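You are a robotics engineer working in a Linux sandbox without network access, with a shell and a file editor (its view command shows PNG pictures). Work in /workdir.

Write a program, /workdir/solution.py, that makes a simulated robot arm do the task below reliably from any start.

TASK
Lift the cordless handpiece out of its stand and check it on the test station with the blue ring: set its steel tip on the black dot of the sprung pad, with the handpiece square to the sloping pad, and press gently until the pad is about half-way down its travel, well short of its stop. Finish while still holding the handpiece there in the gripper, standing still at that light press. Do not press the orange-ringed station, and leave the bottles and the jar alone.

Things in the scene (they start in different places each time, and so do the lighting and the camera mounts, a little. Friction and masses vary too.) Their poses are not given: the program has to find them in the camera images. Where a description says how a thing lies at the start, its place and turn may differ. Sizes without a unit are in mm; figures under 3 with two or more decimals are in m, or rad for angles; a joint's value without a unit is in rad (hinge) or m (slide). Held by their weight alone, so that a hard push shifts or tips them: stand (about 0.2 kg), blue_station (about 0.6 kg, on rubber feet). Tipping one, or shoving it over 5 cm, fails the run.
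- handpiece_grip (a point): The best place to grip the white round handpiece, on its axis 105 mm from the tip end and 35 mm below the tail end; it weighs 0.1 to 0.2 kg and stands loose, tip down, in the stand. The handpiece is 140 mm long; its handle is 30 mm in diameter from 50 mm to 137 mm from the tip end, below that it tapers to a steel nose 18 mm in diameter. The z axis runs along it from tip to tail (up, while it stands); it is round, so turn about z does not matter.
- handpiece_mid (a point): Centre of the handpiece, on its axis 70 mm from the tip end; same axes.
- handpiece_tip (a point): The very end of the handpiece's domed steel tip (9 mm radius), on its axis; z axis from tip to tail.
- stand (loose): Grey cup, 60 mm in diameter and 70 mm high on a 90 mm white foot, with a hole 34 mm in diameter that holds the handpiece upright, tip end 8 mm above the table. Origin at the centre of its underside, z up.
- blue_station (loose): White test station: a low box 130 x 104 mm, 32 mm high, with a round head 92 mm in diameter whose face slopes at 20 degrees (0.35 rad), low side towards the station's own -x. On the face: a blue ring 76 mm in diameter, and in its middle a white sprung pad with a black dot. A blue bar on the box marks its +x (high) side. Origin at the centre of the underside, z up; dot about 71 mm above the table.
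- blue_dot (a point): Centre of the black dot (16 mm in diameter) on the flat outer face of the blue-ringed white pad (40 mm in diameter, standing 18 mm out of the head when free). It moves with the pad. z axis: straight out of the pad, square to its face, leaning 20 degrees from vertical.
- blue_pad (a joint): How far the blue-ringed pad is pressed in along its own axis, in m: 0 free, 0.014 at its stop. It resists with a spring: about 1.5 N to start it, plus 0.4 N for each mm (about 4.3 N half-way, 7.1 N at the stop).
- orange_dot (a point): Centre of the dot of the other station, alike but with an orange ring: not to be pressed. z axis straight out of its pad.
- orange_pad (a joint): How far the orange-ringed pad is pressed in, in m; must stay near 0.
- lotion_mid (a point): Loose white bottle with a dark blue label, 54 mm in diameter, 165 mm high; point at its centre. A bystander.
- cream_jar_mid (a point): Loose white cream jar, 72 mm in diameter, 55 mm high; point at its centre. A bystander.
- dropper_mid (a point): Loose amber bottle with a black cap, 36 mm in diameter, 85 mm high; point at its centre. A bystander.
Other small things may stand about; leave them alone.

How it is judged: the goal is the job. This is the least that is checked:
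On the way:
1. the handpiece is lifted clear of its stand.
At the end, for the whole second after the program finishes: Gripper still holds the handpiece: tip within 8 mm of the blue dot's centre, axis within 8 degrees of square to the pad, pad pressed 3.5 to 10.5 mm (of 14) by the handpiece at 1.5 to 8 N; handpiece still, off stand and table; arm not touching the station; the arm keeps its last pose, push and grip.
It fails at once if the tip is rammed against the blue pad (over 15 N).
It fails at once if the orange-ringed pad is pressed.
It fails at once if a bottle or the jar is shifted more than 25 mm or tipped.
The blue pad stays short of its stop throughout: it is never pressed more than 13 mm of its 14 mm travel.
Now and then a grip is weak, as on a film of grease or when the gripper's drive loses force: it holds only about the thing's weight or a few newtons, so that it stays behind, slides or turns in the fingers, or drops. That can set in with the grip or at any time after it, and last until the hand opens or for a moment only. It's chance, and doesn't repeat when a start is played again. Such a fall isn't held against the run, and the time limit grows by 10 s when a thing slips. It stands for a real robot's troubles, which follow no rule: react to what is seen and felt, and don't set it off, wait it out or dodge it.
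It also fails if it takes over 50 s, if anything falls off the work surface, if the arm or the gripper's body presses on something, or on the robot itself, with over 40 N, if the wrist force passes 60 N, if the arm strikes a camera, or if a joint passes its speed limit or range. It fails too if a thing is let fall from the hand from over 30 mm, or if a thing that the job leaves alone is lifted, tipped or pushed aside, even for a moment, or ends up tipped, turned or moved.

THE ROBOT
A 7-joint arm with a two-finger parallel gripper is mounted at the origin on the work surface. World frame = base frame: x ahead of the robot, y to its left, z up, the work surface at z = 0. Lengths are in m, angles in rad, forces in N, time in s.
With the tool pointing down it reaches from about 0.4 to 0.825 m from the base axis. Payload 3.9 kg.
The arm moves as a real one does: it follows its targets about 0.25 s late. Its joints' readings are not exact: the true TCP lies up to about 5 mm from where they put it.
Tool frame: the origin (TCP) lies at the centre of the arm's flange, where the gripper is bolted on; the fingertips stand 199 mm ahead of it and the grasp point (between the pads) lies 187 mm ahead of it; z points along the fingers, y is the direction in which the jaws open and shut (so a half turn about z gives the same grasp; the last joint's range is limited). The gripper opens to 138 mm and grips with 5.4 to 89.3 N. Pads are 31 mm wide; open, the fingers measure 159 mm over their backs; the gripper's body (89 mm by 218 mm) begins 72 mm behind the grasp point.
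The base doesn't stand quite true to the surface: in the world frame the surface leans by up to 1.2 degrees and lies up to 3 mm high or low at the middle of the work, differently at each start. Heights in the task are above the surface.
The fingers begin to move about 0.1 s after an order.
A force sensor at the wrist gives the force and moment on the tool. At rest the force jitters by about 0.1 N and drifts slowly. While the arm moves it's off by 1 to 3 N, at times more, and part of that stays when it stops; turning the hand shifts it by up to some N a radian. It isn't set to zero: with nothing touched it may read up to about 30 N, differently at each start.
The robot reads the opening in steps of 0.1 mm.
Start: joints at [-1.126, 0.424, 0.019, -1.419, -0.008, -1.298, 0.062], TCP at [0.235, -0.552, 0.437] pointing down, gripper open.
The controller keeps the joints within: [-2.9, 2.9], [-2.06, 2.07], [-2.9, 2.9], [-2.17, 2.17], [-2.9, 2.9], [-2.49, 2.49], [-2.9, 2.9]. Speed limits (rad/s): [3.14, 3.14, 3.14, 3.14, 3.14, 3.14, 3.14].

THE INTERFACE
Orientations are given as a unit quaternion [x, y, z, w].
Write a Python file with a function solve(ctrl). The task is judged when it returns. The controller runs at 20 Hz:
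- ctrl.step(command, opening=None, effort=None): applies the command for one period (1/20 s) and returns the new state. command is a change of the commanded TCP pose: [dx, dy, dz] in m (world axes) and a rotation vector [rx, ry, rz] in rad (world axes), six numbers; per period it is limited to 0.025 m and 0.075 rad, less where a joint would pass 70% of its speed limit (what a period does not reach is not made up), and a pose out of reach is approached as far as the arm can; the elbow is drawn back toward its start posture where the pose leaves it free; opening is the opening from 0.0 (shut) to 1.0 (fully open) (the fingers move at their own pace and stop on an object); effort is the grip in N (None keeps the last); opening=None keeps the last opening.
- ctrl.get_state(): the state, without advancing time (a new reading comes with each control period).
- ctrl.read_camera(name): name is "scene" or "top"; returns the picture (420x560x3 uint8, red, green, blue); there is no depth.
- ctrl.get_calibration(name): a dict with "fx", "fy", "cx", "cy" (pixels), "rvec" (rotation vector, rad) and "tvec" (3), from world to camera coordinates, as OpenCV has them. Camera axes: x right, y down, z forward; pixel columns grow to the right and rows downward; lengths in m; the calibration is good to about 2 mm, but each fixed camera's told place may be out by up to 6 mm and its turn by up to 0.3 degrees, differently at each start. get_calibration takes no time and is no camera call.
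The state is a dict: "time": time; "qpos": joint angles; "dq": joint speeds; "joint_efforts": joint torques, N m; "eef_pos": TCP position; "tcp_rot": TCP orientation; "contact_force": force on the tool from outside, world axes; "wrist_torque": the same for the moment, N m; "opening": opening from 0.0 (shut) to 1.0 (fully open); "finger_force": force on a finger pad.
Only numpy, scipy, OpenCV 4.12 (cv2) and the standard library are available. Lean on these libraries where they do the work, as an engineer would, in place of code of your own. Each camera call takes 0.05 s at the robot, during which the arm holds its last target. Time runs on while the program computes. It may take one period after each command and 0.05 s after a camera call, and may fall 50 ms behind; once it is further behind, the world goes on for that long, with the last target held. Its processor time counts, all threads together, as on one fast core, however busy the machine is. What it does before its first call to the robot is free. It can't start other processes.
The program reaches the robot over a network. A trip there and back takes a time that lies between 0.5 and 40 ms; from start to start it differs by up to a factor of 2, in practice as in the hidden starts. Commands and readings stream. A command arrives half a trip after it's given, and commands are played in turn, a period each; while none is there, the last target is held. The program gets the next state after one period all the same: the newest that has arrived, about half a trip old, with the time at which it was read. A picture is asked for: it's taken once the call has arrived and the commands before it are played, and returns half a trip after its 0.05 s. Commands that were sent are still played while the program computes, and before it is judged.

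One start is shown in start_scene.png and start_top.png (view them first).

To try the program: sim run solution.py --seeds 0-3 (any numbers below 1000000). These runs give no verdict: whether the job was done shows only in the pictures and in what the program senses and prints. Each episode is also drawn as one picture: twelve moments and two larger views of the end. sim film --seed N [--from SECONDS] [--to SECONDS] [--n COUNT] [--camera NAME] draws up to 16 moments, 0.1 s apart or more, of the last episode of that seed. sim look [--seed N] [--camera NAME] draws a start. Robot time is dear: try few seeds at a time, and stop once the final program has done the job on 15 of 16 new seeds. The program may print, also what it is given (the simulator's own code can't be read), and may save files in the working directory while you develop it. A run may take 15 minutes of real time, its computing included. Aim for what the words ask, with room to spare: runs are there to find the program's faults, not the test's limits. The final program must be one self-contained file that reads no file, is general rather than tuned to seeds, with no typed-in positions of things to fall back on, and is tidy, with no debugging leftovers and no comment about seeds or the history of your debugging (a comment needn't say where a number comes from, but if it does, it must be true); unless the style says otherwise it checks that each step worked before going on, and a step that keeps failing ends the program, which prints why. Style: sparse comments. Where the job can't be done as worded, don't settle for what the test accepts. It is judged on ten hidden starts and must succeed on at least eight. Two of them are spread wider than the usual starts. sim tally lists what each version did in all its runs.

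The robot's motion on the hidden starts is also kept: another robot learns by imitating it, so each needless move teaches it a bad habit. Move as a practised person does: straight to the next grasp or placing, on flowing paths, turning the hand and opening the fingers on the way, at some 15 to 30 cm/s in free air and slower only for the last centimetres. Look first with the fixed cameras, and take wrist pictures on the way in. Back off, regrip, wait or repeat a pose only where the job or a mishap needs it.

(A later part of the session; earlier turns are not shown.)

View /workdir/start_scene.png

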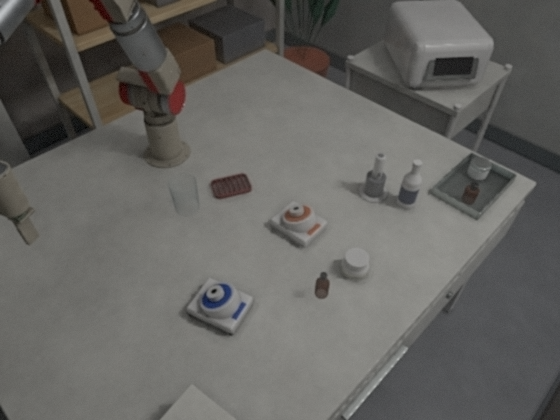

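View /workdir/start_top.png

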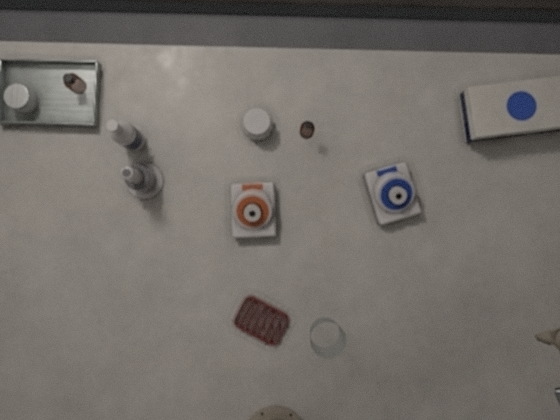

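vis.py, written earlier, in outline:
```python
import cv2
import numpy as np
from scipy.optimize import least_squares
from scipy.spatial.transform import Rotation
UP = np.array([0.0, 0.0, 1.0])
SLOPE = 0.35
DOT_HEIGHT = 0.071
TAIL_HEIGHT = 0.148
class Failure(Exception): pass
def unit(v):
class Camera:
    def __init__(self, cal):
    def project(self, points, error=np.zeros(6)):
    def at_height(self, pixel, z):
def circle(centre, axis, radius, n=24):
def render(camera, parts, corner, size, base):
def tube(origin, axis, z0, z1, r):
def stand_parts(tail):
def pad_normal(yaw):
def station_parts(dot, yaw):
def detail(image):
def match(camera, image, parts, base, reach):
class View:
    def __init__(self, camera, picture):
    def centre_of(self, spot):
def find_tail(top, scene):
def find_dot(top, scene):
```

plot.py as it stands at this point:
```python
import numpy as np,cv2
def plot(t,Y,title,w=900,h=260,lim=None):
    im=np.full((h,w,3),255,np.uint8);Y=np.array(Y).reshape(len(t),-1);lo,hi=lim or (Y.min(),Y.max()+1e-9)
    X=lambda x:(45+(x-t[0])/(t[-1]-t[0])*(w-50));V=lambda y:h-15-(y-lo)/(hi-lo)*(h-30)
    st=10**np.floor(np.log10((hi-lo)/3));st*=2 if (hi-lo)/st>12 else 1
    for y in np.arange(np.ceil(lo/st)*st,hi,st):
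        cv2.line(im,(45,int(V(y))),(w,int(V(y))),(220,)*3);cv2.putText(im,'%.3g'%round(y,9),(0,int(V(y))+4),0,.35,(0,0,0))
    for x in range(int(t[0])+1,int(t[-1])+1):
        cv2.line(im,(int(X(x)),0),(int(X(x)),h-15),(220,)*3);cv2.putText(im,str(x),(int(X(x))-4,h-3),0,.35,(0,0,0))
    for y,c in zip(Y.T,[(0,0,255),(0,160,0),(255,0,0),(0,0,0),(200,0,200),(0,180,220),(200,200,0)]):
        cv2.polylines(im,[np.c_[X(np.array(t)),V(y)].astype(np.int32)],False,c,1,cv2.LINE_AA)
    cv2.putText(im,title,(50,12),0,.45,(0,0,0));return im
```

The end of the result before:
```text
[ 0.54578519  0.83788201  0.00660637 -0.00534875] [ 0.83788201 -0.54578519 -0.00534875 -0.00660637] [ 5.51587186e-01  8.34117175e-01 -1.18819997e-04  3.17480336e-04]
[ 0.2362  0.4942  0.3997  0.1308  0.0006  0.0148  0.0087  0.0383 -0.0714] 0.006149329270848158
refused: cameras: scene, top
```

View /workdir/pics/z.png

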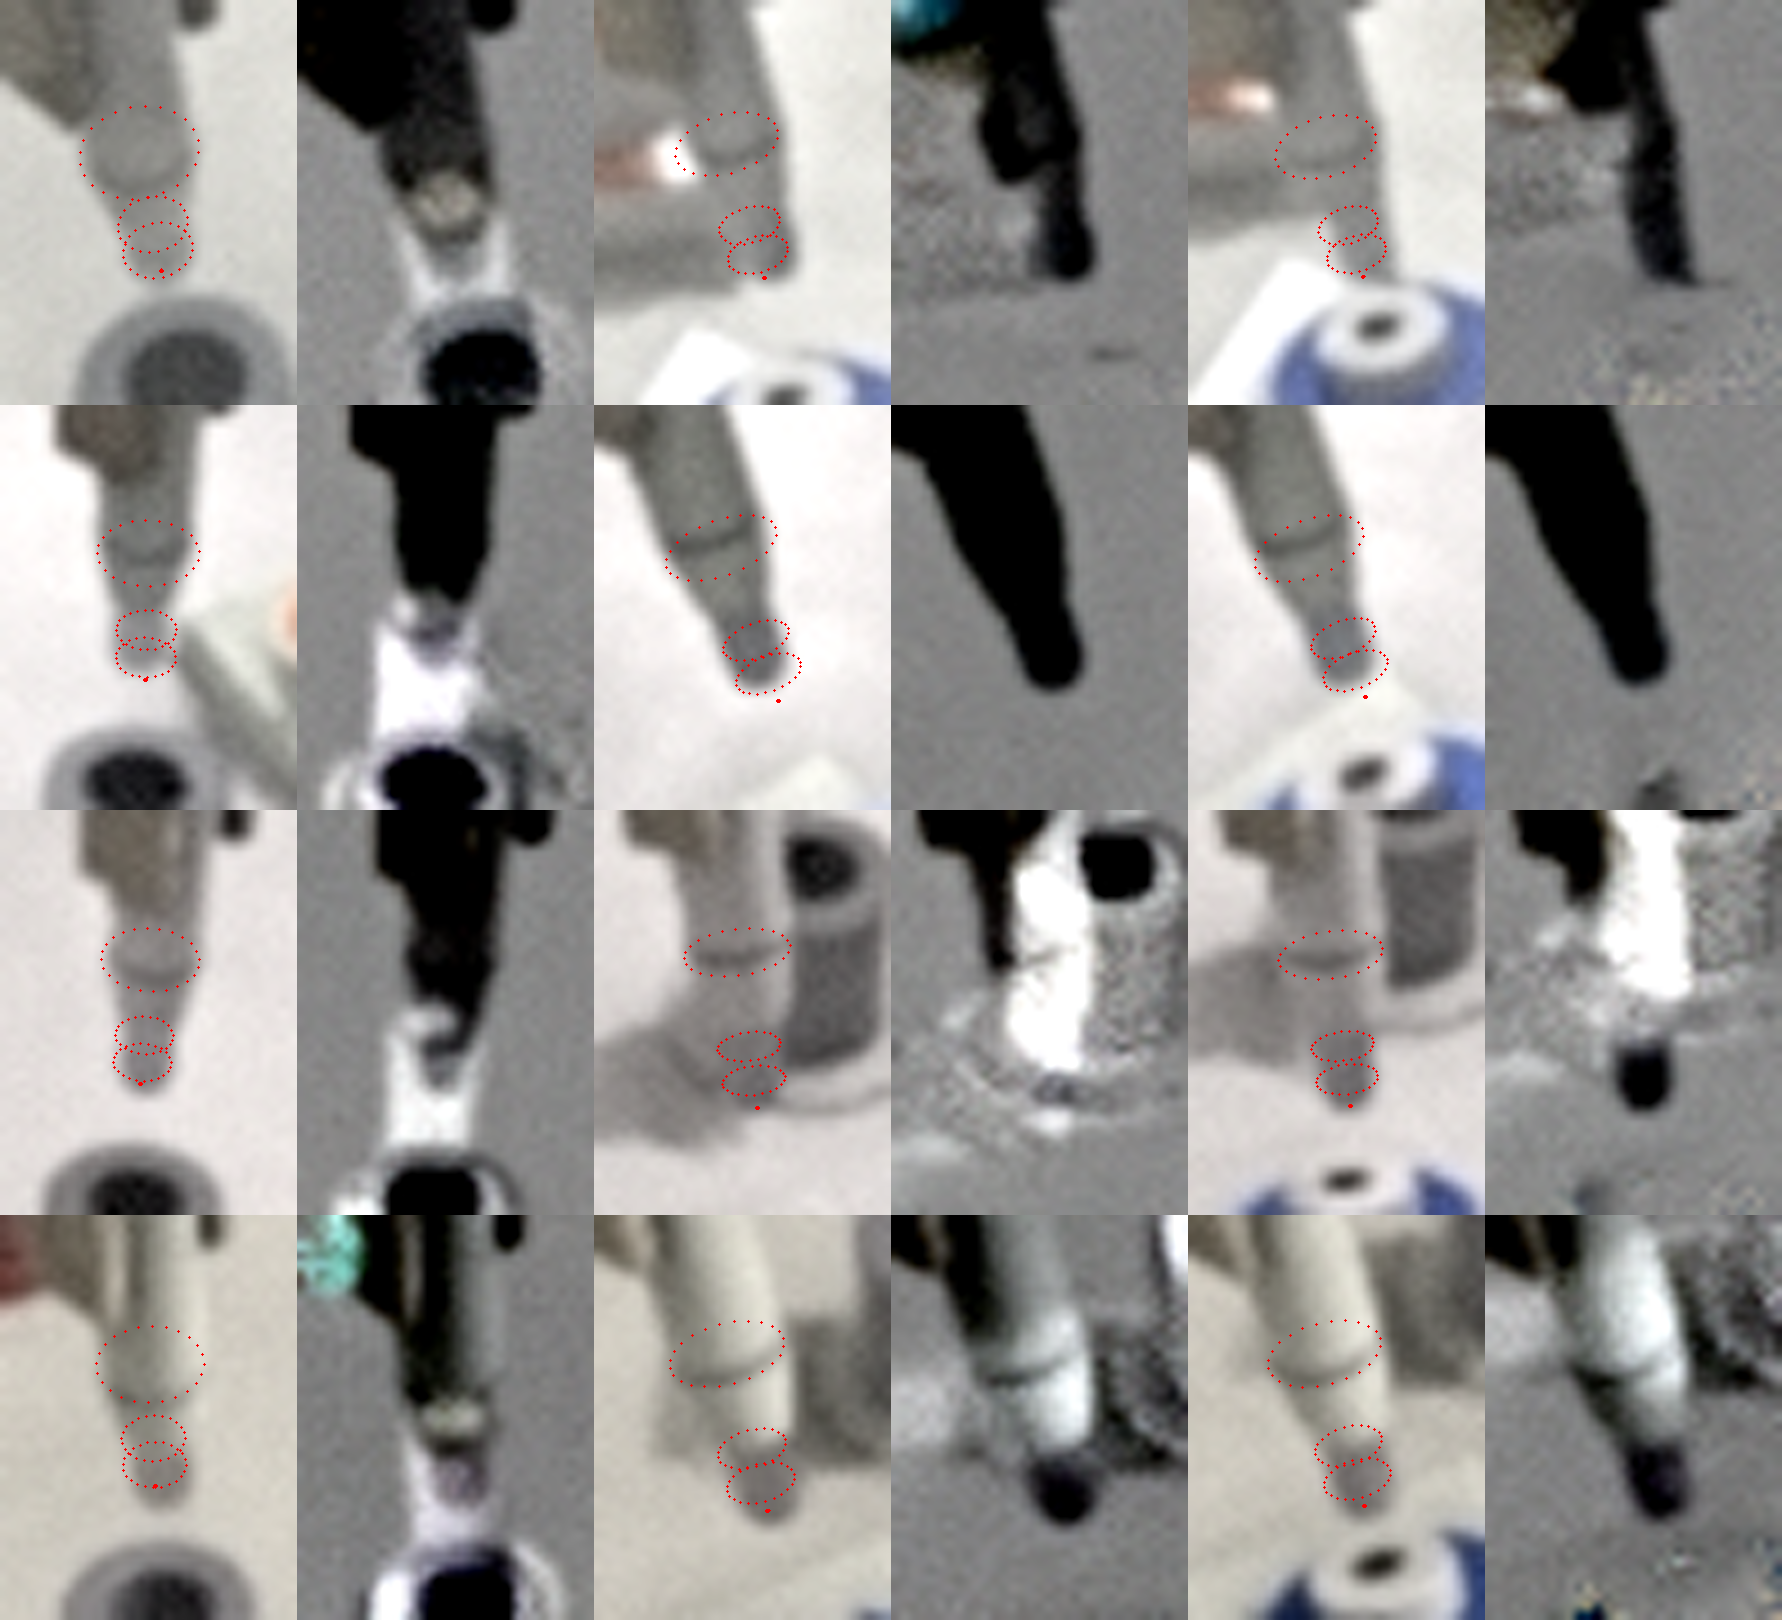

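```bash
cd /workdir; cat > sil.py <<'E'
from vis import *
from scipy.optimize import minimize
LENGTH=.14
class Overlay:
    """Tests how well the handpiece, at a given pose, explains what has changed in a window of a picture."""

    def __init__(self, camera, picture, backdrop, around, hidden=()):
        self.camera = camera
        pixels = camera.project(around)
        low = np.maximum(pixels.min(0) - 8, 0).astype(int)
        high = np.minimum(pixels.max(0) + 9, picture.shape[1::-1]).astype(int)
        window = np.s_[low[1]:high[1], low[0]:high[0]]
        self.y, self.x = np.mgrid[window].astype(np.float32)
        self.picture, self.backdrop = picture[window].astype(np.float32), backdrop[window].astype(np.float32)
        free = np.ones(self.x.shape, np.uint8)
        for points in hidden:
            cv2.fillConvexPoly(free, cv2.convexHull(np.rint(camera.project(points) - low).astype(np.int32)), 0)
        self.free = cv2.erode(free, np.ones((5, 5)))[..., None].astype(np.float32)
        self.share = cv2.blur(self.free, (9, 9))[..., None] + 1e-3
        self.change = (self.sharp(self.picture - self.backdrop) ** 2).sum() + 1

    def sharp(self, layers):
        """Takes out soft shadows and what is hidden."""
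        return ((layers - cv2.blur(layers * self.free, (9, 9)) / self.share) * self.free).reshape(-1, layers.shape[2])

    def misfit(self, tip, axis):
        """The share of the change that is left unexplained, with the handpiece's shading free."""
        a, b = self.camera.project(tip + np.outer([0.009, 0.09], axis)).astype(np.float32)
        sight = self.camera.centre - tip - 0.04 * axis
        scale = float(self.camera.K[0, 0] / (self.camera.R[2] @ -sight))
        (dx, dy), stretch = unit(b - a), float(np.linalg.norm(b - a)) / 0.081
        x, y = self.x - a[0], self.y - a[1]
        along, across = 0.009 + (x * dx + y * dy) / stretch, (x * dy - y * dx) / scale
        radius = np.interp(along, [0.021, 0.05, 0.053], [0.009, 0.0138, 0.015]).astype(np.float32)
        beyond = (along - np.clip(along, 0.009, 0.132)) * (stretch / scale)
        cover = np.clip((radius - np.hypot(across, beyond)) * scale / 2 + 0.5, 0, 1)
        side = np.clip(across / radius, -1, 1)
        along += float(unit(sight) @ axis) * radius * np.sqrt(1 - side ** 2) * (scale / stretch)
        past = [np.clip((along - z) * stretch / 2 + 0.5, 0, 1) for z in (0.021, 0.049, 0.052, 0.134)]
        white = cover * past[0]
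        layers = [cover, cover * side] + [cover * p for p in past] + [white * side, white * side ** 2, white * along * 10]
        stack = self.sharp(np.dstack([self.picture - self.backdrop * (1 - cover[..., None]), *layers]))
        gram = (stack.T @ stack).astype(float)
        shades = np.linalg.solve(gram[3:, 3:] + 1e-4 * np.eye(len(layers)), gram[3:, :3])
        self.res=(stack[:,:3]-stack[:,3:]@shades).reshape(self.picture.shape);self.cover=cover
        return np.trace(gram[:3, :3] - gram[:3, 3:] @ shades) / self.change

def box(low, high):
    return np.array(np.meshgrid(*zip(low, high))).reshape(3, -1).T
E
cat > t2.py <<'E'
import pickle,time
from sil import *
from plot import plot
np.set_printoptions(precision=2,suppress=True)
rows=[];pl=[]
for s in range(4):
    d=pickle.load(open(f'data/run{s}.pkl','rb'));cam=Camera(d['cal']['scene']);r=[];tail,dot,n,err=d['notes'][0];err=err[6:12]
    cam.R=cam.R@cv2.Rodrigues(err[3:])[0];cam.centre=cam.centre+err[:3]
    P=[p for p in d['pics'] if p[0]=='scene'];bg=P[0][1]
    for nm,im,a,b in P[4:7]:
        t=time.process_time()
        R=Rotation.from_quat(b['tcp_rot']);g=b['eef_pos']+R.apply([0,0,.187])
        hid=[g+R.apply(box([-.016,y0,-.08],[.016,y1,.012])) for y0,y1 in((.014,.028),(-.028,-.014))]+[g+R.apply(box([-.045,-.11,-.16],[.045,.11,-.065])),tube(tail,UP,-.08,0,.017)]
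        o=Overlay(cam,im,bg,g+R.apply(box([-.04,-.02,.02],[.04,.02,.15])),hid)
        def pose(v):
            ax=R.apply([np.sin(v[2]*.02),0,np.cos(v[2]*.02)]);return g+R.apply([0,v[0]*.002,.105+v[1]*.002]),-ax
        res=minimize(lambda v:o.misfit(*pose(v)),[0,0,0],method='Nelder-Mead',options=dict(initial_simplex=np.vstack([np.zeros(3),np.eye(3)*1.5]),xatol=.1,fatol=1))
        print(s,res.x*[2,2,1.146],'px',cam.project(pose(res.x)[0])-cam.project(pose([0,0,0])[0]),'%.2f'%res.fun,res.nfev,'%.3f'%(time.process_time()-t),o.x.shape)
        o.misfit(*pose(res.x))
        for p in (o.picture*1.5*(.6+.4*o.free),128+3*o.res):
            p=cv2.resize(np.clip(p[...,::-1],0,255).astype(np.uint8),None,fx=4,fy=4,interpolation=cv2.INTER_CUBIC);q=np.zeros((300,290,3),np.uint8);q[:p.shape[0],:p.shape[1]]=p[:300,:290];r.append(q)
    rows.append(np.hstack(r))
    S=[x for x in d['states'] if x['time']>13.3]
    dep=np.array([(dot-x['eef_pos']-Rotation.from_quat(x['tcp_rot']).apply([0,0,.292]))@n for x in S])*1e3
    F=np.array([x['contact_force']@n for x in S]);pl.append(plot(dep+30,F-F[:20].mean(),'F vs depth+30',w=870,h=250))
cv2.imwrite('pics/z.png',np.vstack(rows+[np.hstack(pl[:2]),np.hstack(pl[2:])]))
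E
OMP_NUM_THREADS=1 OPENBLAS_NUM_THREADS=1 python3 t2.py
```

View /workdir/pics/z.png

```text
0 [ 0.7  -1.02 -0.62] px [-0.27 -0.08] 0.64 49 0.027 (80, 59)
0 [-4.01  2.67  0.7 ] px [ 1.12 -0.11] 0.17 42 0.018 (71, 61)
0 [-5.31  5.05  2.26] px [1.58 0.25] 0.25 55 0.024 (71, 60)
1 [ 1.78  1.17 -0.17] px [-0.41  0.66] 0.73 39 0.017 (74, 51)
1 [ 1.71 -7.74 -1.  ] px [-1.48 -2.19] 0.15 64 0.032 (78, 67)
1 [ 1.92 -7.87 -1.7 ] px [-1.52 -2.11] 0.25 72 0.035 (77, 67)
2 [-2.43  2.08  0.38] px [0.48 0.13] 0.51 58 0.024 (72, 51)
2 [-3.15  1.38  2.35] px [ 0.82 -0.06] 0.44 55 0.024 (74, 57)
2 [-2.94  1.28  0.44] px [ 0.75 -0.07] 0.42 39 0.017 (74, 56)
3 [-2.7   0.41  1.09] px [ 0.73 -0.45] 0.90 36 0.016 (76, 52)
3 [-3.22  4.18  3.56] px [1.37 0.73] 0.55 75 0.036 (81, 63)
3 [-3.22  3.82  3.16] px [1.31 0.56] 0.54 60 0.030 (80, 62)
```

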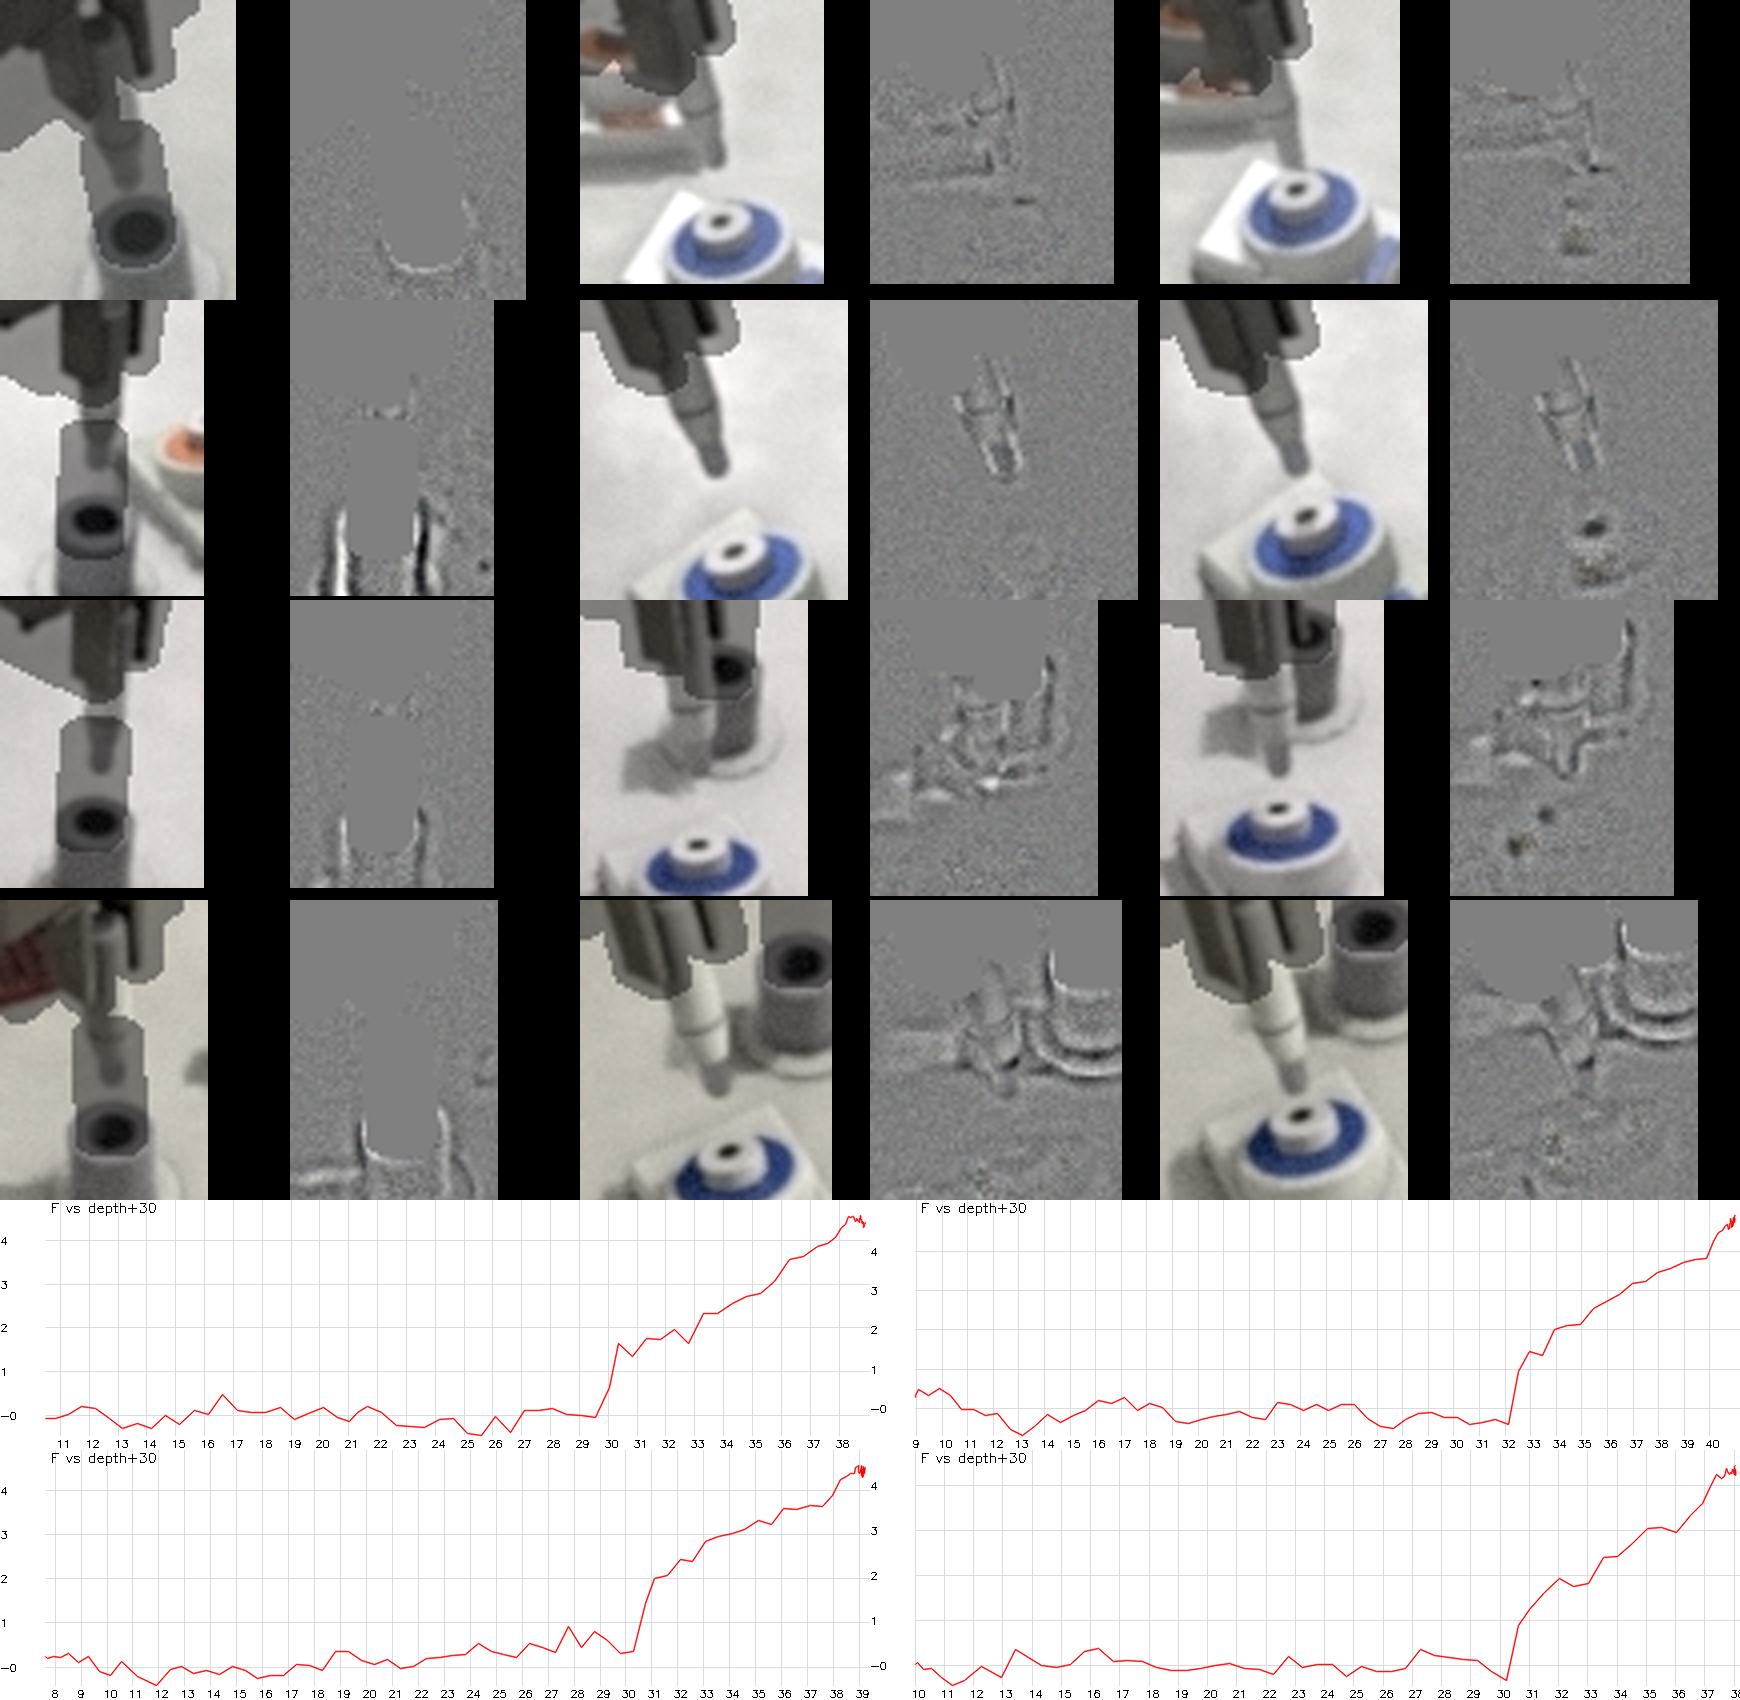

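```bash
cd /workdir; cat > solution.py <<'E'
"""Lifts the handpiece from its stand and holds its tip, lightly pressed, on the blue station's pad."""
from typing import NamedTuple

import cv2
import numpy as np
from scipy.optimize import least_squares, minimize
from scipy.spatial.transform import Rotation

cv2.setNumThreads(1)

DT = 0.05
UP = np.array([0.0, 0.0, 1.0])
START_TCP = np.array([0.235, -0.552, 0.437])
TCP_TO_GRASP = 0.187
JAW_SPAN = 0.138
JAWS_OPEN = 0.074
GRIP_FORCE = 45.0
FREE_SPEED, NEAR_SPEED, PRESS_SPEED, TURN_SPEED = 0.28, 0.06, 0.012, 0.9

LENGTH, GRIP_TO_TIP, HANDLE_RADIUS = 0.14, 0.105, 0.015
TAIL_HEIGHT, STAND_HEIGHT, DOT_HEIGHT, BOTTLE_HEIGHT = 0.148, 0.07, 0.071, 0.165
SLOPE = 0.35
PAD_PRELOAD, PAD_STIFFNESS, PAD_DEPTH = 1.5, 400.0, 0.007
HOVER = 0.05
ATTEMPTS, LAST_ATTEMPT_TIME = 4, 45.0


class Failure(Exception):
    """The job cannot go on."""


class Dropped(Exception):
    """The handpiece is not in the fingers."""


class Slipping(Exception):
    """The handpiece is held, but gives way in the fingers."""


class Pose(NamedTuple):
    """The hand's grasp point and orientation."""
    point: np.ndarray
    rot: Rotation

    def place(self, local):
        return self.point + self.rot.apply(local)


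def unit(v):
    return v / np.linalg.norm(v)


def hand_down(yaw):
    return Rotation.from_euler("xz", [np.pi, yaw])


def circle(centre, axis, radius):
    first = unit(np.cross(axis, [0.0, 1.0, 0.0]))
    angles = np.linspace(0, 2 * np.pi, 24, endpoint=False)[:, None]
    return centre + radius * (np.cos(angles) * first + np.sin(angles) * np.cross(axis, first))


def tube(origin, axis, start, end, radius):
    return np.vstack([circle(origin + z * axis, axis, radius) for z in (start, end)])


def box(low, high):
    return np.array(np.meshgrid(*zip(low, high))).reshape(3, -1).T


def distance_to_segment(points, a, b):
    along = np.clip((points - a) @ (b - a) / max((b - a) @ (b - a), 1e-9), 0, 1)
    return np.linalg.norm(points - a - along[:, None] * (b - a), axis=1)


def pad_normal(yaw):
    return Rotation.from_euler("yz", [-SLOPE, yaw]).apply(UP)


# Models are lists of convex parts, (points, shade), in the order in which they are painted.

def stand_model(tail):
    foot = tail - TAIL_HEIGHT * UP
    return [(tube(foot, UP, 0, 0.006, 0.046), 0.8), (circle(foot + 0.006 * UP, UP, 0.044), 1.0),
            (tube(foot, UP, 0.006, STAND_HEIGHT, 0.03), 0.55), (tube(foot, UP, STAND_HEIGHT, 0.145, 0.015), 0.85),
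            (circle(tail - 0.002 * UP, UP, 0.0145), 1.1), (circle(tail, UP, 0.0095), 0.6)]


def station_model(dot, yaw):
    """Bar, head, ring and pad, shaded by how blue they are."""
    normal = pad_normal(yaw)
    bar = dot + Rotation.from_euler("z", yaw).apply(box([0.058, -0.025, -0.039], [0.073, 0.025, -0.039]))
    face = circle(dot - 0.018 * normal, normal, 0.046)
    head = np.vstack([face, face * [1, 1, 0] + bar[0, 2] * UP])
    return [(bar, 1.0), (head, 0.0), (circle(dot - 0.018 * normal, normal, 0.038), 1.0),
            (tube(dot, normal, -0.018, 0, 0.02), 0.0)]


def hand_shapes(hand):
    """Fingers and body when shut on the handle."""
    return [hand.place(box([-0.016, 0.014, -0.08], [0.016, 0.028, 0.012])),
            hand.place(box([-0.016, -0.028, -0.08], [0.016, -0.014, 0.012])),
            hand.place(box([-0.045, -0.11, -0.16], [0.045, 0.11, -0.065]))]


class Camera:
    def __init__(self, calibration):
        c = calibration
        self.K = np.array([[c["fx"], 0, c["cx"]], [0, c["fy"], c["cy"]], [0, 0, 1]])
        self.R = Rotation.from_rotvec(np.array(c["rvec"])).as_matrix()
        self.centre = -self.R.T @ np.array(c["tvec"])

    def mounted(self, error):
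        return self.centre + error[:3], self.R @ cv2.Rodrigues(error[3:])[0]

    def project(self, points, error=None):
        centre, R = (self.centre, self.R) if error is None else self.mounted(error)
        rays = (points - centre) @ (self.K @ R).T
        return rays[..., :2] / rays[..., 2:]

    def at_height(self, pixel, z):
        ray = self.R.T @ np.linalg.solve(self.K, [*pixel, 1])
        return self.centre + ray * (z - self.centre[2]) / ray[2]

    def scale(self, point):
        """Pixels per metre."""
        return float(self.K[0, 0] / (self.R[2] @ (point - self.centre)))

    def paint(self, canvas, points, shade, corner=0.0, zoom=1):
        outline = ((self.project(points) - corner + 0.5) * zoom - 0.5) * 16
        cv2.fillConvexPoly(canvas, cv2.convexHull(np.rint(outline).astype(np.int32)), shade, shift=4)


def detail(image):
    return image - cv2.GaussianBlur(image, (0, 0), 2.5)


class View:
    """A picture, with brightness and colour taken relative to the table's."""

    def __init__(self, camera, picture):
        self.camera, self.picture = camera, picture
        rgb = picture.astype(np.float32)
        rgb /= np.median(rgb[150:300:4, 150:400:4], axis=(0, 1))
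        self.grey = rgb.mean(2)
        self.blue = np.clip((rgb[..., 2] - rgb[..., :2].mean(2)) / (self.grey + 0.3), 0, 0.4)

    def dark_spots(self, z):
        """Small dark spots within the arm's reach, as points at height z."""
        smooth = cv2.GaussianBlur(self.grey, (0, 0), 0.8) + 0.01
        closed = cv2.morphologyEx(smooth, cv2.MORPH_CLOSE, cv2.getStructuringElement(cv2.MORPH_ELLIPSE, (11, 11)))
        depth = cv2.GaussianBlur(1 - smooth / closed, (0, 0), 1.2)
        peaks = np.argwhere((depth == cv2.dilate(depth, np.ones((5, 5)))) & (depth > 0.08))
        points = [self.camera.at_height(peak[::-1], z) for peak in peaks]
        return [p for p in points if 0.3 < np.hypot(p[0], p[1]) < 0.88]

    def match(self, image, model, base, reach):
        """The best correlation of a model with the image within reach pixels, and the shift that gives it."""
        pixels = self.camera.project(np.vstack([points for points, _ in model]))
        size = int(np.ptp(pixels, axis=0).max()) + 6
        middle = (pixels.min(0) + pixels.max(0)) / 2
        canvas = np.full((size * 4, size * 4), base, np.float32)
        for points, shade in model:
            self.camera.paint(canvas, points, shade, middle - (size - 1) / 2, zoom=4)
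        painted = cv2.GaussianBlur(cv2.resize(canvas, (size, size), interpolation=cv2.INTER_AREA), (0, 0), 0.7)
        seen = cv2.getRectSubPix(image, (size + 2 * reach,) * 2, tuple(middle))
        _, score, _, at = cv2.minMaxLoc(cv2.matchTemplate(detail(seen), detail(painted), cv2.TM_CCOEFF_NORMED))
        return score, np.array(at) - reach

    def disc_centre(self, point, normal, radius, shift=0.0):
        """The sub-pixel centre of a dark disc that is expected at point."""
        guess = pixel = self.camera.project(point) + shift
        spread = np.cov(self.camera.project(circle(point, normal, radius)).T) * 0.7 + 0.15 * np.eye(2)
        grid = np.dstack(np.mgrid[-5:6, -5:6][::-1])
        window = np.exp(-0.5 * (grid @ np.linalg.inv(spread) * grid).sum(2))
        for _ in range(8):
            patch = cv2.getRectSubPix(self.grey, (11, 11), tuple(pixel))
            weight = np.clip(np.percentile(patch[window > 0.05], 70) - patch, 0, None) * window + 1e-9
            pixel = pixel + 1.3 * np.tensordot(weight, grid, 2) / weight.sum()
        return pixel if np.linalg.norm(pixel - guess) < 2.5 else guess


def find_tail(top, scene):
    """Where the tail of the standing handpiece shows in both views, or None."""
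    best, pixels = 0.85, None
    for point in top.dark_spots(TAIL_HEIGHT):
        model = stand_model(point)
        above, top_shift = top.match(top.grey, model, 1.0, reach=1)
        if above > 0.33:
            aside, scene_shift = scene.match(scene.grey, model, 1.0, reach=10)
            if above + aside > best:
                best = above + aside
                pixels = [view.disc_centre(point, UP, 0.0095, shift)
                          for view, shift in ((top, top_shift), (scene, scene_shift))]
    return pixels


def find_dot(top, scene):
    """Where the blue station's dot shows in both views, and the station's yaw; or None."""
    def score(point, yaw, first_part=0):
        return top.match(top.blue, station_model(point, yaw)[first_part:], 0.0, reach=0)[0]

    blue_around = cv2.blur(top.blue, (33, 33))
    spots = [p for p in top.dark_spots(DOT_HEIGHT) if blue_around[tuple(top.camera.project(p)[::-1].astype(int))] > 0.02]
    if not spots:
        return None
    point = max(spots, key=lambda p: score(p, 0.0, first_part=1))
    top_pixel = top.disc_centre(point, UP, 0.008)
    point = top.camera.at_height(top_pixel, DOT_HEIGHT)
    yaw = max(np.arange(-np.pi, np.pi, 0.2), key=lambda y: score(point, y))
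    yaw = max(yaw + np.arange(-0.12, 0.13, 0.02), key=lambda y: score(point, y))
    if score(point, yaw) < 0.5:
        return None
    _, shift = scene.match(scene.blue, station_model(point, yaw), 0.0, reach=10)
    return [top_pixel, scene.disc_centre(point, pad_normal(yaw), 0.008, shift)], yaw


def triangulate(cameras, pixels, heights):
    """Points of known height above the table, found together with the table's lean and the cameras'
    mounting errors. The cameras are corrected by what is found."""
    def residuals(v):
        errors, table, points = v[:12].reshape(2, 6), v[12:15], v[15:].reshape(-1, 3)
        surface = table[0] + (points[:, :2] - points[:, :2].mean(0)) @ table[1:]
        seen = np.stack([camera.project(points, error) for camera, error in zip(cameras, errors)], axis=1)
        return np.r_[(errors / np.repeat([0.003, 0.0025], 3)).ravel(), table / [0.0022, 0.009, 0.009],
                     (seen - pixels).ravel() / 0.3, (points[:, 2] - surface - heights) / 0.001]

    guesses = [cameras[0].at_height(pair[0], z) for pair, z in zip(pixels, heights)]
    v = least_squares(residuals, np.r_[np.zeros(15), np.ravel(guesses)], method="lm").x
    for camera, error in zip(cameras, v[:12].reshape(2, 6)):
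        camera.centre, camera.R = camera.mounted(error)
    return v[15:].reshape(-1, 3)


def find_tall_things(scene, dot, yaw):
    """The lotion bottle by its label: every patch of blue that is not the station counts as tall."""
    station = np.zeros(scene.blue.shape, np.uint8)
    for points, _ in station_model(dot, yaw):
        scene.camera.paint(station, points, 1)
    blue = (cv2.GaussianBlur(scene.blue, (0, 0), 1.0) > 0.1) & (cv2.dilate(station, np.ones((7, 7))) == 0)
    _, _, stats, centres = cv2.connectedComponentsWithStats(blue.astype(np.uint8))
    points = [scene.camera.at_height(c, 0.065)[:2] for c in centres[1:][stats[1:, cv2.CC_STAT_AREA] > 25]]
    return np.reshape(points, (-1, 2))


class Overlay:
    """Tests how well the handpiece, at a given pose, explains how a picture differs from its backdrop."""

    def __init__(self, camera, picture, backdrop, around, hidden):
        self.camera = camera
        pixels, size = camera.project(around), np.array(picture.shape[1::-1])
        low = np.clip(pixels.min(0) - 8, 0, size - 16).astype(int)
        high = np.clip(pixels.max(0) + 9, 16, size).astype(int)
        window = np.s_[low[1]:high[1], low[0]:high[0]]
        self.y, self.x = np.mgrid[window].astype(np.float32)
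        self.picture, self.backdrop = picture[window].astype(np.float32), backdrop[window].astype(np.float32)
        free = np.ones(self.x.shape, np.float32)
        for points in hidden:
            camera.paint(free, points, 0.0, low)
        self.free = cv2.erode(free, np.ones((5, 5)))[..., None]
        self.support = cv2.blur(self.free, (9, 9))[..., None] + 1e-3
        self.change = float((self.sharp(self.picture - self.backdrop) ** 2).sum()) + 1

    def sharp(self, layers):
        """Takes out soft shadows and what is hidden."""
        smooth = cv2.blur(layers * self.free, (9, 9)) / self.support
        return ((layers - smooth) * self.free).reshape(-1, layers.shape[2])

    def misfit(self, tip, axis):
        """The share of the difference that is left unexplained; the shading is fitted freely."""
        a, b = self.camera.project(tip + np.outer([0.009, 0.09], axis)).astype(np.float32)
        scale, stretch = self.camera.scale(tip + 0.04 * axis), float(np.linalg.norm(b - a)) / 0.081
        (dx, dy), x, y = unit(b - a), self.x - a[0], self.y - a[1]
        along, across = 0.009 + (x * dx + y * dy) / stretch, (x * dy - y * dx) / scale
        radius = np.interp(along, [0.021, 0.05, 0.053], [0.009, 0.0138, HANDLE_RADIUS]).astype(np.float32)
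        beyond = (along - np.clip(along, 0.009, 0.132)) * (stretch / scale)
        cover = np.clip((radius - np.hypot(across, beyond)) * scale / 2 + 0.5, 0, 1)
        side = np.clip(across / radius, -1, 1)
        along += float(unit(self.camera.centre - tip) @ axis) * radius * np.sqrt(1 - side ** 2) * (scale / stretch)
        bands = [cover * np.clip((along - z) * stretch / 2 + 0.5, 0, 1) for z in (0.021, 0.049, 0.052, 0.134)]
        layers = [cover, cover * side, *bands, bands[0] * side, bands[0] * side ** 2, bands[0] * along * 10]
        stack = self.sharp(np.dstack([self.picture - self.backdrop * (1 - cover[..., None]), *layers]))
        gram = (stack.T @ stack).astype(float)
        shades = np.linalg.solve(gram[3:, 3:] + 1e-3 * np.eye(len(layers)), gram[3:, :3])
        return (np.trace(gram[:3, :3] - gram[:3, 3:] @ shades) + 1) / self.change


def polish(cost, size):
    """Minimises a cost near zero, in variables scaled so that 1 is about a pixel."""
    simplex = np.vstack([np.zeros(size), np.eye(size)])
    return minimize(cost, simplex[0], method="Nelder-Mead",
                    options={"initial_simplex": simplex, "xatol": 0.08, "fatol": np.inf, "maxfev": 90})


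class Sighting:
    """The held handpiece in one picture: how far across, along and turned it lies, and how surely."""
    PIVOT = 0.035
    STEPS = np.array([0.003, 0.004, 0.08])
    FLOORS = np.array([0.25, 0.35, 0.25])

    def __init__(self, overlay, hand, guesses):
        self.hand = hand
        tip, self.axis = min(guesses, key=lambda guess: overlay.misfit(*guess))
        self.pivot = tip + self.PIVOT * self.axis
        sight = unit(overlay.camera.centre - self.pivot)
        self.across = unit(np.cross(sight, self.axis))
        self.to_picture = np.linalg.inv(np.column_stack([self.across, self.axis, sight]))[:2]

        def cost(v):
            across, along, turn = v * self.STEPS
            axis = unit(self.axis + turn * self.across)
            return np.log(overlay.misfit(self.pivot + across * self.across + along * self.axis - self.PIVOT * axis, axis))

        fit = polish(cost, 3)
        rise = np.array([min(cost(fit.x + step), cost(fit.x - step)) - fit.fun for step in 1.5 * np.eye(3)])
        self.found, self.misfit = fit.x, np.exp(fit.fun)
        self.sigma = np.hypot(self.FLOORS, 0.2 / np.sqrt(np.maximum(rise, 1e-3)))

    def residuals(self, tip, axis):
        """For a tip and an axis given in the hand's frame."""
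        offset = self.to_picture @ (self.hand.place(tip + self.PIVOT * axis) - self.pivot)
        turn = np.arctan2(*(self.to_picture @ self.hand.rot.apply(axis)))
        return (np.r_[offset, turn] / self.STEPS - self.found) / self.sigma


class Hold:
    """How the handpiece lies in the hand: an offset, which takes up the errors of arm and cameras too,
    and how far it has slid along its axis and turned between the pads."""
    SIGMA = np.array([0.0025, 0.0035, 0.0016])

    def __init__(self, turn=0.0, doubt=1.0):
        self.expected = np.array([0, 0, 0, 0, turn])
        self.values, self.doubt = self.expected.copy(), doubt
        self.sightings = []

    def in_hand(self, values=None):
        """Tip and axis in the hand's frame."""
        *offset, slide, turn = self.values if values is None else values
        axis = -np.array([np.sin(turn), 0, np.cos(turn)])
        return offset - (GRIP_TO_TIP + slide) * axis, axis

    def in_world(self, hand, values=None):
        tip, axis = self.in_hand(values)
        return hand.place(tip), hand.rot.apply(axis)

    def hand_for(self, tip, axis, rot):
        """The hand's pose, turned as little as may be from rot, that puts the handpiece at tip and axis."""
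        local_tip, local_axis = self.in_hand()
        rot = Rotation.align_vectors([axis], [rot.apply(local_axis)])[0] * rot
        return Pose(tip - rot.apply(local_tip), rot)

    def guesses(self, hand, slides, turns):
        return [self.in_world(hand, self.values + [0, 0, 0, slide, turn]) for slide in slides for turn in turns]

    def update(self, touch=None):
        """Fits the sightings and, if given, a touch: (hand, point on the pad, the pad's normal)."""
        scales = np.r_[self.SIGMA, 0.0005 * self.doubt, 0.004 * self.doubt]

        def residuals(v):
            values = self.expected + v * scales
            # Slips are rare but may be large, hence the heavy tails.
            terms = [v[:3], np.arcsinh(v[3:])] + [s.residuals(*self.in_hand(values)) for s in self.sightings]
            if touch:
                hand, point, normal = touch
                terms.append([(self.in_world(hand, values)[0] - point) @ normal / 0.0007])
            return np.concatenate(terms)

        starts = [np.zeros(5), np.r_[0, 0, 0, 0, 40], np.r_[0, 0, 0, 0, -40], np.r_[0, 0, 0, 30, 0]]
        fit = min((least_squares(residuals, v, method="lm", ftol=1e-3) for v in starts), key=lambda f: f.cost)
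        self.values = self.expected + fit.x * scales


class Arm:
    """Plays smooth moves that may overlap, and keeps track of the commanded pose."""

    def __init__(self, ctrl):
        self.ctrl, self.state = ctrl, ctrl.get_state()
        x_axis = self.hand.rot.apply([1, 0, 0])
        self.command = Pose(START_TCP - TCP_TO_GRASP * UP, hand_down(np.arctan2(x_axis[1], x_axis[0])))
        self.plan = np.zeros((0, 6))
        self.jaws, self.holding = JAW_SPAN, False

    @property
    def hand(self):
        rot = Rotation.from_quat(self.state["tcp_rot"])
        return Pose(self.state["eef_pos"] + rot.apply([0, 0, TCP_TO_GRASP]), rot)

    @property
    def goal(self):
        rot = self.command.rot
        for turn in self.plan[self.plan[:, 3:].any(axis=1), 3:]:
            rot = Rotation.from_rotvec(turn) * rot
        return Pose(self.command.point + self.plan[:, :3].sum(0), rot)

    @property
    def force(self):
        return np.array(self.state["contact_force"])

    @property
    def gap(self):
        return self.state["opening"] * JAW_SPAN

    def glide(self, point, rot=None, speed=FREE_SPEED, overlap=0.0, ramp=0.5):
        """Adds a move to the plan, to begin overlap seconds before the plan ends."""
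        goal = self.goal
        move = point - goal.point
        turn = np.zeros(3) if rot is None else (rot * goal.rot.inv()).as_rotvec()
        cruise = max(np.linalg.norm(move) / speed, np.linalg.norm(turn) / TURN_SPEED, DT)
        shares = np.convolve(np.ones(int(np.ceil(cruise / DT))), np.hanning(round(ramp / DT) + 2)[1:-1])
        first = max(len(self.plan) - round(overlap / DT), 0)
        self.plan = np.pad(self.plan, ((0, max(first + len(shares) - len(self.plan), 0)), (0, 0)))
        self.plan[first:first + len(shares)] += np.outer(shares / shares.sum(), np.r_[move, turn])

    def tick(self, extra=0.0):
        step, self.plan = self.plan[:1].sum(0), self.plan[1:]
        before = self.command
        self.command = Pose(before.point + step[:3] + extra, Rotation.from_rotvec(step[3:]) * before.rot)
        tcp_move = self.command.place([0, 0, -TCP_TO_GRASP]) - before.place([0, 0, -TCP_TO_GRASP])
        self.state = self.ctrl.step(np.r_[tcp_move, step[3:]], opening=self.jaws / JAW_SPAN, effort=GRIP_FORCE)
        if self.holding and self.gap < 0.02:
            self.holding = False
            self.plan = np.outer(np.linspace(1, 0, 6)[1:-1], step)
            raise Dropped("the handpiece slipped out of the fingers")

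    def play(self, leave=0.0):
        while len(self.plan) > round(leave / DT):
            self.tick()

    def settle(self, tolerance):
        """Ends the plan and lets the arm catch up, making good what the controller did not reach."""
        for _ in range(3):
            self.play()
            for _ in range(20):
                if np.linalg.norm(self.hand.point - self.command.point) < tolerance:
                    return
                self.tick()
            goal, self.command = self.command, self.hand
            self.glide(*goal, speed=NEAR_SPEED)
        raise Failure("the arm does not reach its goal")

    def photograph(self, name):
        """A picture and the hand's pose when it was taken."""
        before = self.hand
        picture = self.ctrl.read_camera(name)
        self.state = self.ctrl.get_state()
        return picture, Pose((before.point + self.hand.point) / 2, self.hand.rot)


class PadFeel:
    """Finds where the pad was met by fitting its spring to the forces felt on the way in."""

    def __init__(self):
        self.depths, self.forces = [], []
        self.touch = self.free_force = None

    @staticmethod
    def spring(depth):
        return (depth > 0) * (PAD_PRELOAD + PAD_STIFFNESS * depth)

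    def add(self, depth, force):
        self.depths.append(depth)
        self.forces.append(force)
        recent = np.array(self.depths) > depth - 0.02
        depths, forces = np.array(self.depths)[recent], np.array(self.forces)[recent]
        if len(depths) < 7:
            return
        touches = (depths[2:-3] + depths[3:-2]) / 2
        rest = forces - self.spring(depths - touches[:, None])
        best = np.argmin(rest.var(axis=1))
        free = forces[depths <= touches[best]]
        met = len(free) and rest[best].var() < 0.7 * forces.var() and np.mean(forces[-3:]) - free.mean() > 1.2
        self.touch, self.free_force = (touches[best], free.mean()) if met else (None, None)


class Job:
    def __init__(self, ctrl):
        self.arm = Arm(ctrl)
        self.home = self.arm.command
        self.cameras = {name: Camera(ctrl.get_calibration(name)) for name in ("top", "scene")}
        self.hold = Hold()
        for _ in range(3):
            self.backdrops = self.look()
            tail, station = find_tail(*self.backdrops), find_dot(*self.backdrops)
            if tail and station:
                break
        else:
            raise Failure("cannot see the " + ("blue station" if tail else "handpiece in its stand"))
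        dot, yaw = station
        self.tail, self.dot = triangulate(list(self.cameras.values()), np.array([tail, dot]), [TAIL_HEIGHT, DOT_HEIGHT])
        self.normal = pad_normal(yaw)
        self.table = self.tail[2] - TAIL_HEIGHT
        self.vacated = tube(self.tail, UP, STAND_HEIGHT - TAIL_HEIGHT, 0, 0.018)
        self.tall = find_tall_things(self.backdrops[1], self.dot, yaw)

    def look(self):
        return [View(camera, self.arm.photograph(name)[0]) for name, camera in self.cameras.items()]

    def grip(self):
        """Shuts the fingers on the handle."""
        arm = self.arm
        arm.jaws = 0.0
        for _ in range(20):
            before = arm.gap
            arm.tick()
            if arm.gap < 0.04 and abs(arm.gap - before) < 0.0003:
                break
        arm.tick()
        if abs(arm.gap - 2 * HANDLE_RADIUS) > 0.004:
            raise Dropped(f"the fingers stopped at {arm.gap * 1000:.0f} mm, not on the handle")
        arm.holding = True

    def take_from_stand(self, from_above=True):
        arm = self.arm
        grasp = self.tail - (LENGTH - GRIP_TO_TIP) * UP
        arm.jaws = JAWS_OPEN
        if from_above:
            arm.glide(grasp + 0.1 * UP, hand_down(0.0))
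            arm.glide(grasp, speed=0.15, overlap=0.35)
        else:
            arm.glide(grasp, hand_down(0.0), speed=NEAR_SPEED)
        arm.settle(0.003)
        self.grip()
        self.hold = Hold()
        arm.glide(grasp + 0.13 * UP, speed=0.22)

    def carry(self, tip, axis):
        """Plans the way to a pose of the handpiece, over the bottle if that stands in the way."""
        arm = self.arm
        start = arm.goal
        end = self.hold.hand_for(tip, axis, start.rot)
        start_tip = self.hold.in_world(start)[0]
        if (distance_to_segment(self.tall, start_tip[:2], tip[:2]) < 0.075).any():
            clear = self.table + BOTTLE_HEIGHT + 0.05
            arm.glide(start.point + max(clear - start_tip[2], 0) * UP, speed=0.22, overlap=0.45)
            arm.glide(end.point + max(clear - tip[2], 0) * UP, end.rot, overlap=0.45)
            arm.glide(end.point, speed=0.15, overlap=0.45)
        else:
            arm.glide(*end, overlap=0.45)

    def sight(self, wide):
        """Corrects the hold from a picture; returns how far that moved the tip."""
        picture, hand = self.arm.photograph("scene")
        hold = self.hold
        if wide:
            guesses = hold.guesses(hand, np.arange(-0.018, 0.046, 0.009), np.arange(-0.42, 0.43, 0.06))
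        else:
            guesses = hold.guesses(hand, (-0.007, 0, 0.007), (-0.05, 0, 0.05))
        around = np.array([tip for tip, _ in guesses] + [hand.point])
        overlay = Overlay(self.cameras["scene"], picture, self.backdrops[1].picture, around,
                          hand_shapes(hand) + [self.vacated])
        sighting = Sighting(overlay, hand, guesses)
        before = hold.in_hand()
        if sighting.misfit < 0.88:
            agrees = not wide and np.abs(sighting.residuals(*before)).max() < 4
            hold.sightings = (hold.sightings if agrees else []) + [sighting]
            hold.update()
        return np.linalg.norm(hold.in_hand()[0] - before[0])

    def aim(self, tip, axis):
        """Arrives above a target and learns there how the handpiece lies in the hand."""
        for _ in range(3):
            self.arm.settle(0.004)
            if self.sight(wide=True) < 0.012:
                return True
            self.arm.glide(*self.hold.hand_for(tip, axis, self.arm.goal.rot), speed=NEAR_SPEED)
        return False

    def depth(self, hand):
        return (self.dot - self.hold.in_world(hand)[0]) @ self.normal

    def line_up(self, depth, **pace):
        self.arm.glide(*self.hold.hand_for(self.dot - depth * self.normal, self.normal, self.arm.goal.rot), **pace)

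    def resting_force(self):
        forces = []
        for _ in range(6):
            self.arm.tick()
            forces.append(self.arm.force @ self.normal)
        return np.mean(forces)

    def meet_pad(self):
        """Creeps in until the pad is half-way down, going by the travel since it was met."""
        arm, feel, looked = self.arm, PadFeel(), False
        self.line_up(-0.016, speed=NEAR_SPEED, ramp=0.3)
        arm.play(leave=0.15)
        while True:
            depth = self.depth(arm.hand)
            if not looked and depth > -0.014:
                looked = True
                self.sight(wide=False)
                self.line_up(min(self.depth(arm.goal), -0.006), speed=NEAR_SPEED, overlap=1.0, ramp=0.3)
                feel = PadFeel()
                continue
            feel.add(depth, arm.force @ self.normal)
            limit = 0.011 if feel.touch is None else feel.touch + PAD_DEPTH
            if depth > limit - 0.001:
                return feel
            arm.tick(-self.normal * np.clip(limit - self.depth(arm.command), 0, PRESS_SPEED * DT))

    def press(self):
        arm = self.arm
        hover = self.dot + HOVER * self.normal
        self.carry(hover, self.normal)
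        for _ in range(3):
            if not self.aim(hover, self.normal):
                raise Slipping("the handpiece keeps moving in the fingers")
            feel = self.meet_pad()
            if feel.touch is not None and abs(feel.touch) < 0.007:
                break
            self.line_up(-HOVER, speed=NEAR_SPEED)
        else:
            raise Failure("the pad is not where it was seen")
        hand = arm.hand
        touch = Pose(hand.point + (self.depth(hand) - feel.touch) * self.normal, hand.rot)
        self.hold.update((touch, self.dot, self.normal))
        miss = self.dot - self.hold.in_world(arm.goal)[0]
        miss -= (miss @ self.normal) * self.normal
        if np.linalg.norm(miss) > 0.002:
            arm.glide(arm.goal.point + miss, speed=PRESS_SPEED, ramp=0.2)
            arm.settle(0.0015)
        wanted = feel.spring(PAD_DEPTH)
        force = self.resting_force() - feel.free_force
        for _ in range(3):
            if abs(force - wanted) < 0.8:
                print(f"holding the pad down with {force:.1f} N")
                return
            change = np.clip((wanted - force) / PAD_STIFFNESS, -0.003, 0.0025)
            arm.glide(arm.goal.point - change * self.normal, speed=PRESS_SPEED, ramp=0.2)
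            arm.settle(0.0015)
            before, force = force, self.resting_force() - feel.free_force
            if change > 0 and force - before < 0.4 * PAD_STIFFNESS * change:
                break
        self.line_up(-HOVER, speed=NEAR_SPEED)
        raise Slipping(f"the press stays at {force:.1f} N")

    def run(self):
        self.take_from_stand()
        self.press()


def solve(ctrl):
    try:
        Job(ctrl).run()
    except Failure as failure:
        print(f"Stopped: {failure}")
E
cat > t3.py <<'E'
import pickle,time,sys,glob,re
from solution import *
np.set_printoptions(precision=3,suppress=True,linewidth=200)
class Fake:
    def __init__(s,d): s.d=d
    def get_state(s): return s.d['state']
    def get_calibration(s,n): return s.d[n+'_cal']
    def read_camera(s,n): return s.d[n][1]
for f in sorted(glob.glob('data/s*.pkl'),key=lambda f:int(re.findall(r'\d+',f)[0])):
    d=pickle.load(open(f,'rb'));t=time.process_time();j=Job(Fake(d))
    tall=j.tall[np.hypot(*j.tall.T)<1]
    print(f,'%.2f'%(time.process_time()-t),j.tail,j.dot,round(np.degrees(np.arctan2(-j.normal[1],-j.normal[0]))),tall.round(2).tolist(),find_dot(*j.backdrops)[0][1])
E
OMP_NUM_THREADS=1 OPENBLAS_NUM_THREADS=1 python3 t3.py
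```

```text
data/s0.pkl 0.20 [ 0.542 -0.242  0.147] [0.656 0.128 0.074] 14 [] [338.627 214.836]
data/s1.pkl 0.19 [0.537 0.101 0.146] [ 0.563 -0.158  0.07 ] -5 [[0.65, 0.35]] [238.003 264.395]
data/s2.pkl 0.19 [0.539 0.185 0.149] [0.634 0.045 0.072] -24 [[0.69, 0.31], [0.88, -0.08]] [313.031 221.71 ]
data/s3.pkl 0.17 [ 0.51  -0.057  0.147] [ 0.59  -0.2    0.071] -17 [[0.68, 0.36]] [237.67  269.359]
data/s4.pkl 0.17 [0.576 0.155 0.149] [ 0.499 -0.082  0.072] -20 [] [243.168 238.336]
data/s5.pkl 0.17 [ 0.403 -0.236  0.143] [0.548 0.31  0.075] -25 [[0.66, 0.37], [0.88, -0.09]] [343.006 165.303]
data/s6.pkl 0.16 [ 0.564 -0.13   0.148] [0.623 0.179 0.071] -10 [] [338.37  202.803]
data/s7.pkl 0.17 [ 0.491 -0.256  0.147] [0.508 0.021 0.073] 19 [] [273.862 205.999]
data/s8.pkl 0.20 [0.505 0.302 0.145] [ 0.598 -0.313  0.072] -7 [[0.68, 0.31], [0.88, -0.09]] [204.752 308.859]
data/s9.pkl 0.19 [ 0.372 -0.311  0.149] [ 0.498 -0.053  0.072] 24 [[0.68, 0.31]] [241.469 227.411]
data/s10.pkl 0.19 [ 0.441 -0.28   0.148] [ 0.595 -0.061  0.071] 19 [[0.88, -0.08]] [267.553 239.538]
data/s11.pkl 0.17 [0.463 0.134 0.146] [ 0.465 -0.323  0.072] -21 [[0.64, 0.32], [0.87, -0.08]] [165.103 282.311]
data/s12.pkl 0.18 [ 0.639 -0.31   0.149] [ 0.464 -0.09   0.069] -23 [[0.74, 0.35]] [232.567 224.091]
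data/s13.pkl 0.15 [ 0.595 -0.3    0.148] [ 0.434 -0.072  0.071] -28 [[0.68, 0.38], [0.88, -0.09]] [231.314 219.582]
data/s14.pkl 0.16 [0.504 0.071 0.148] [ 0.441 -0.292  0.072] 13 [[0.72, 0.35]] [159.23  262.789]
data/s15.pkl 0.14 [0.475 0.181 0.15 ] [ 0.55  -0.227  0.068] -8 [[0.64, 0.37]] [211.11 275.15]
```

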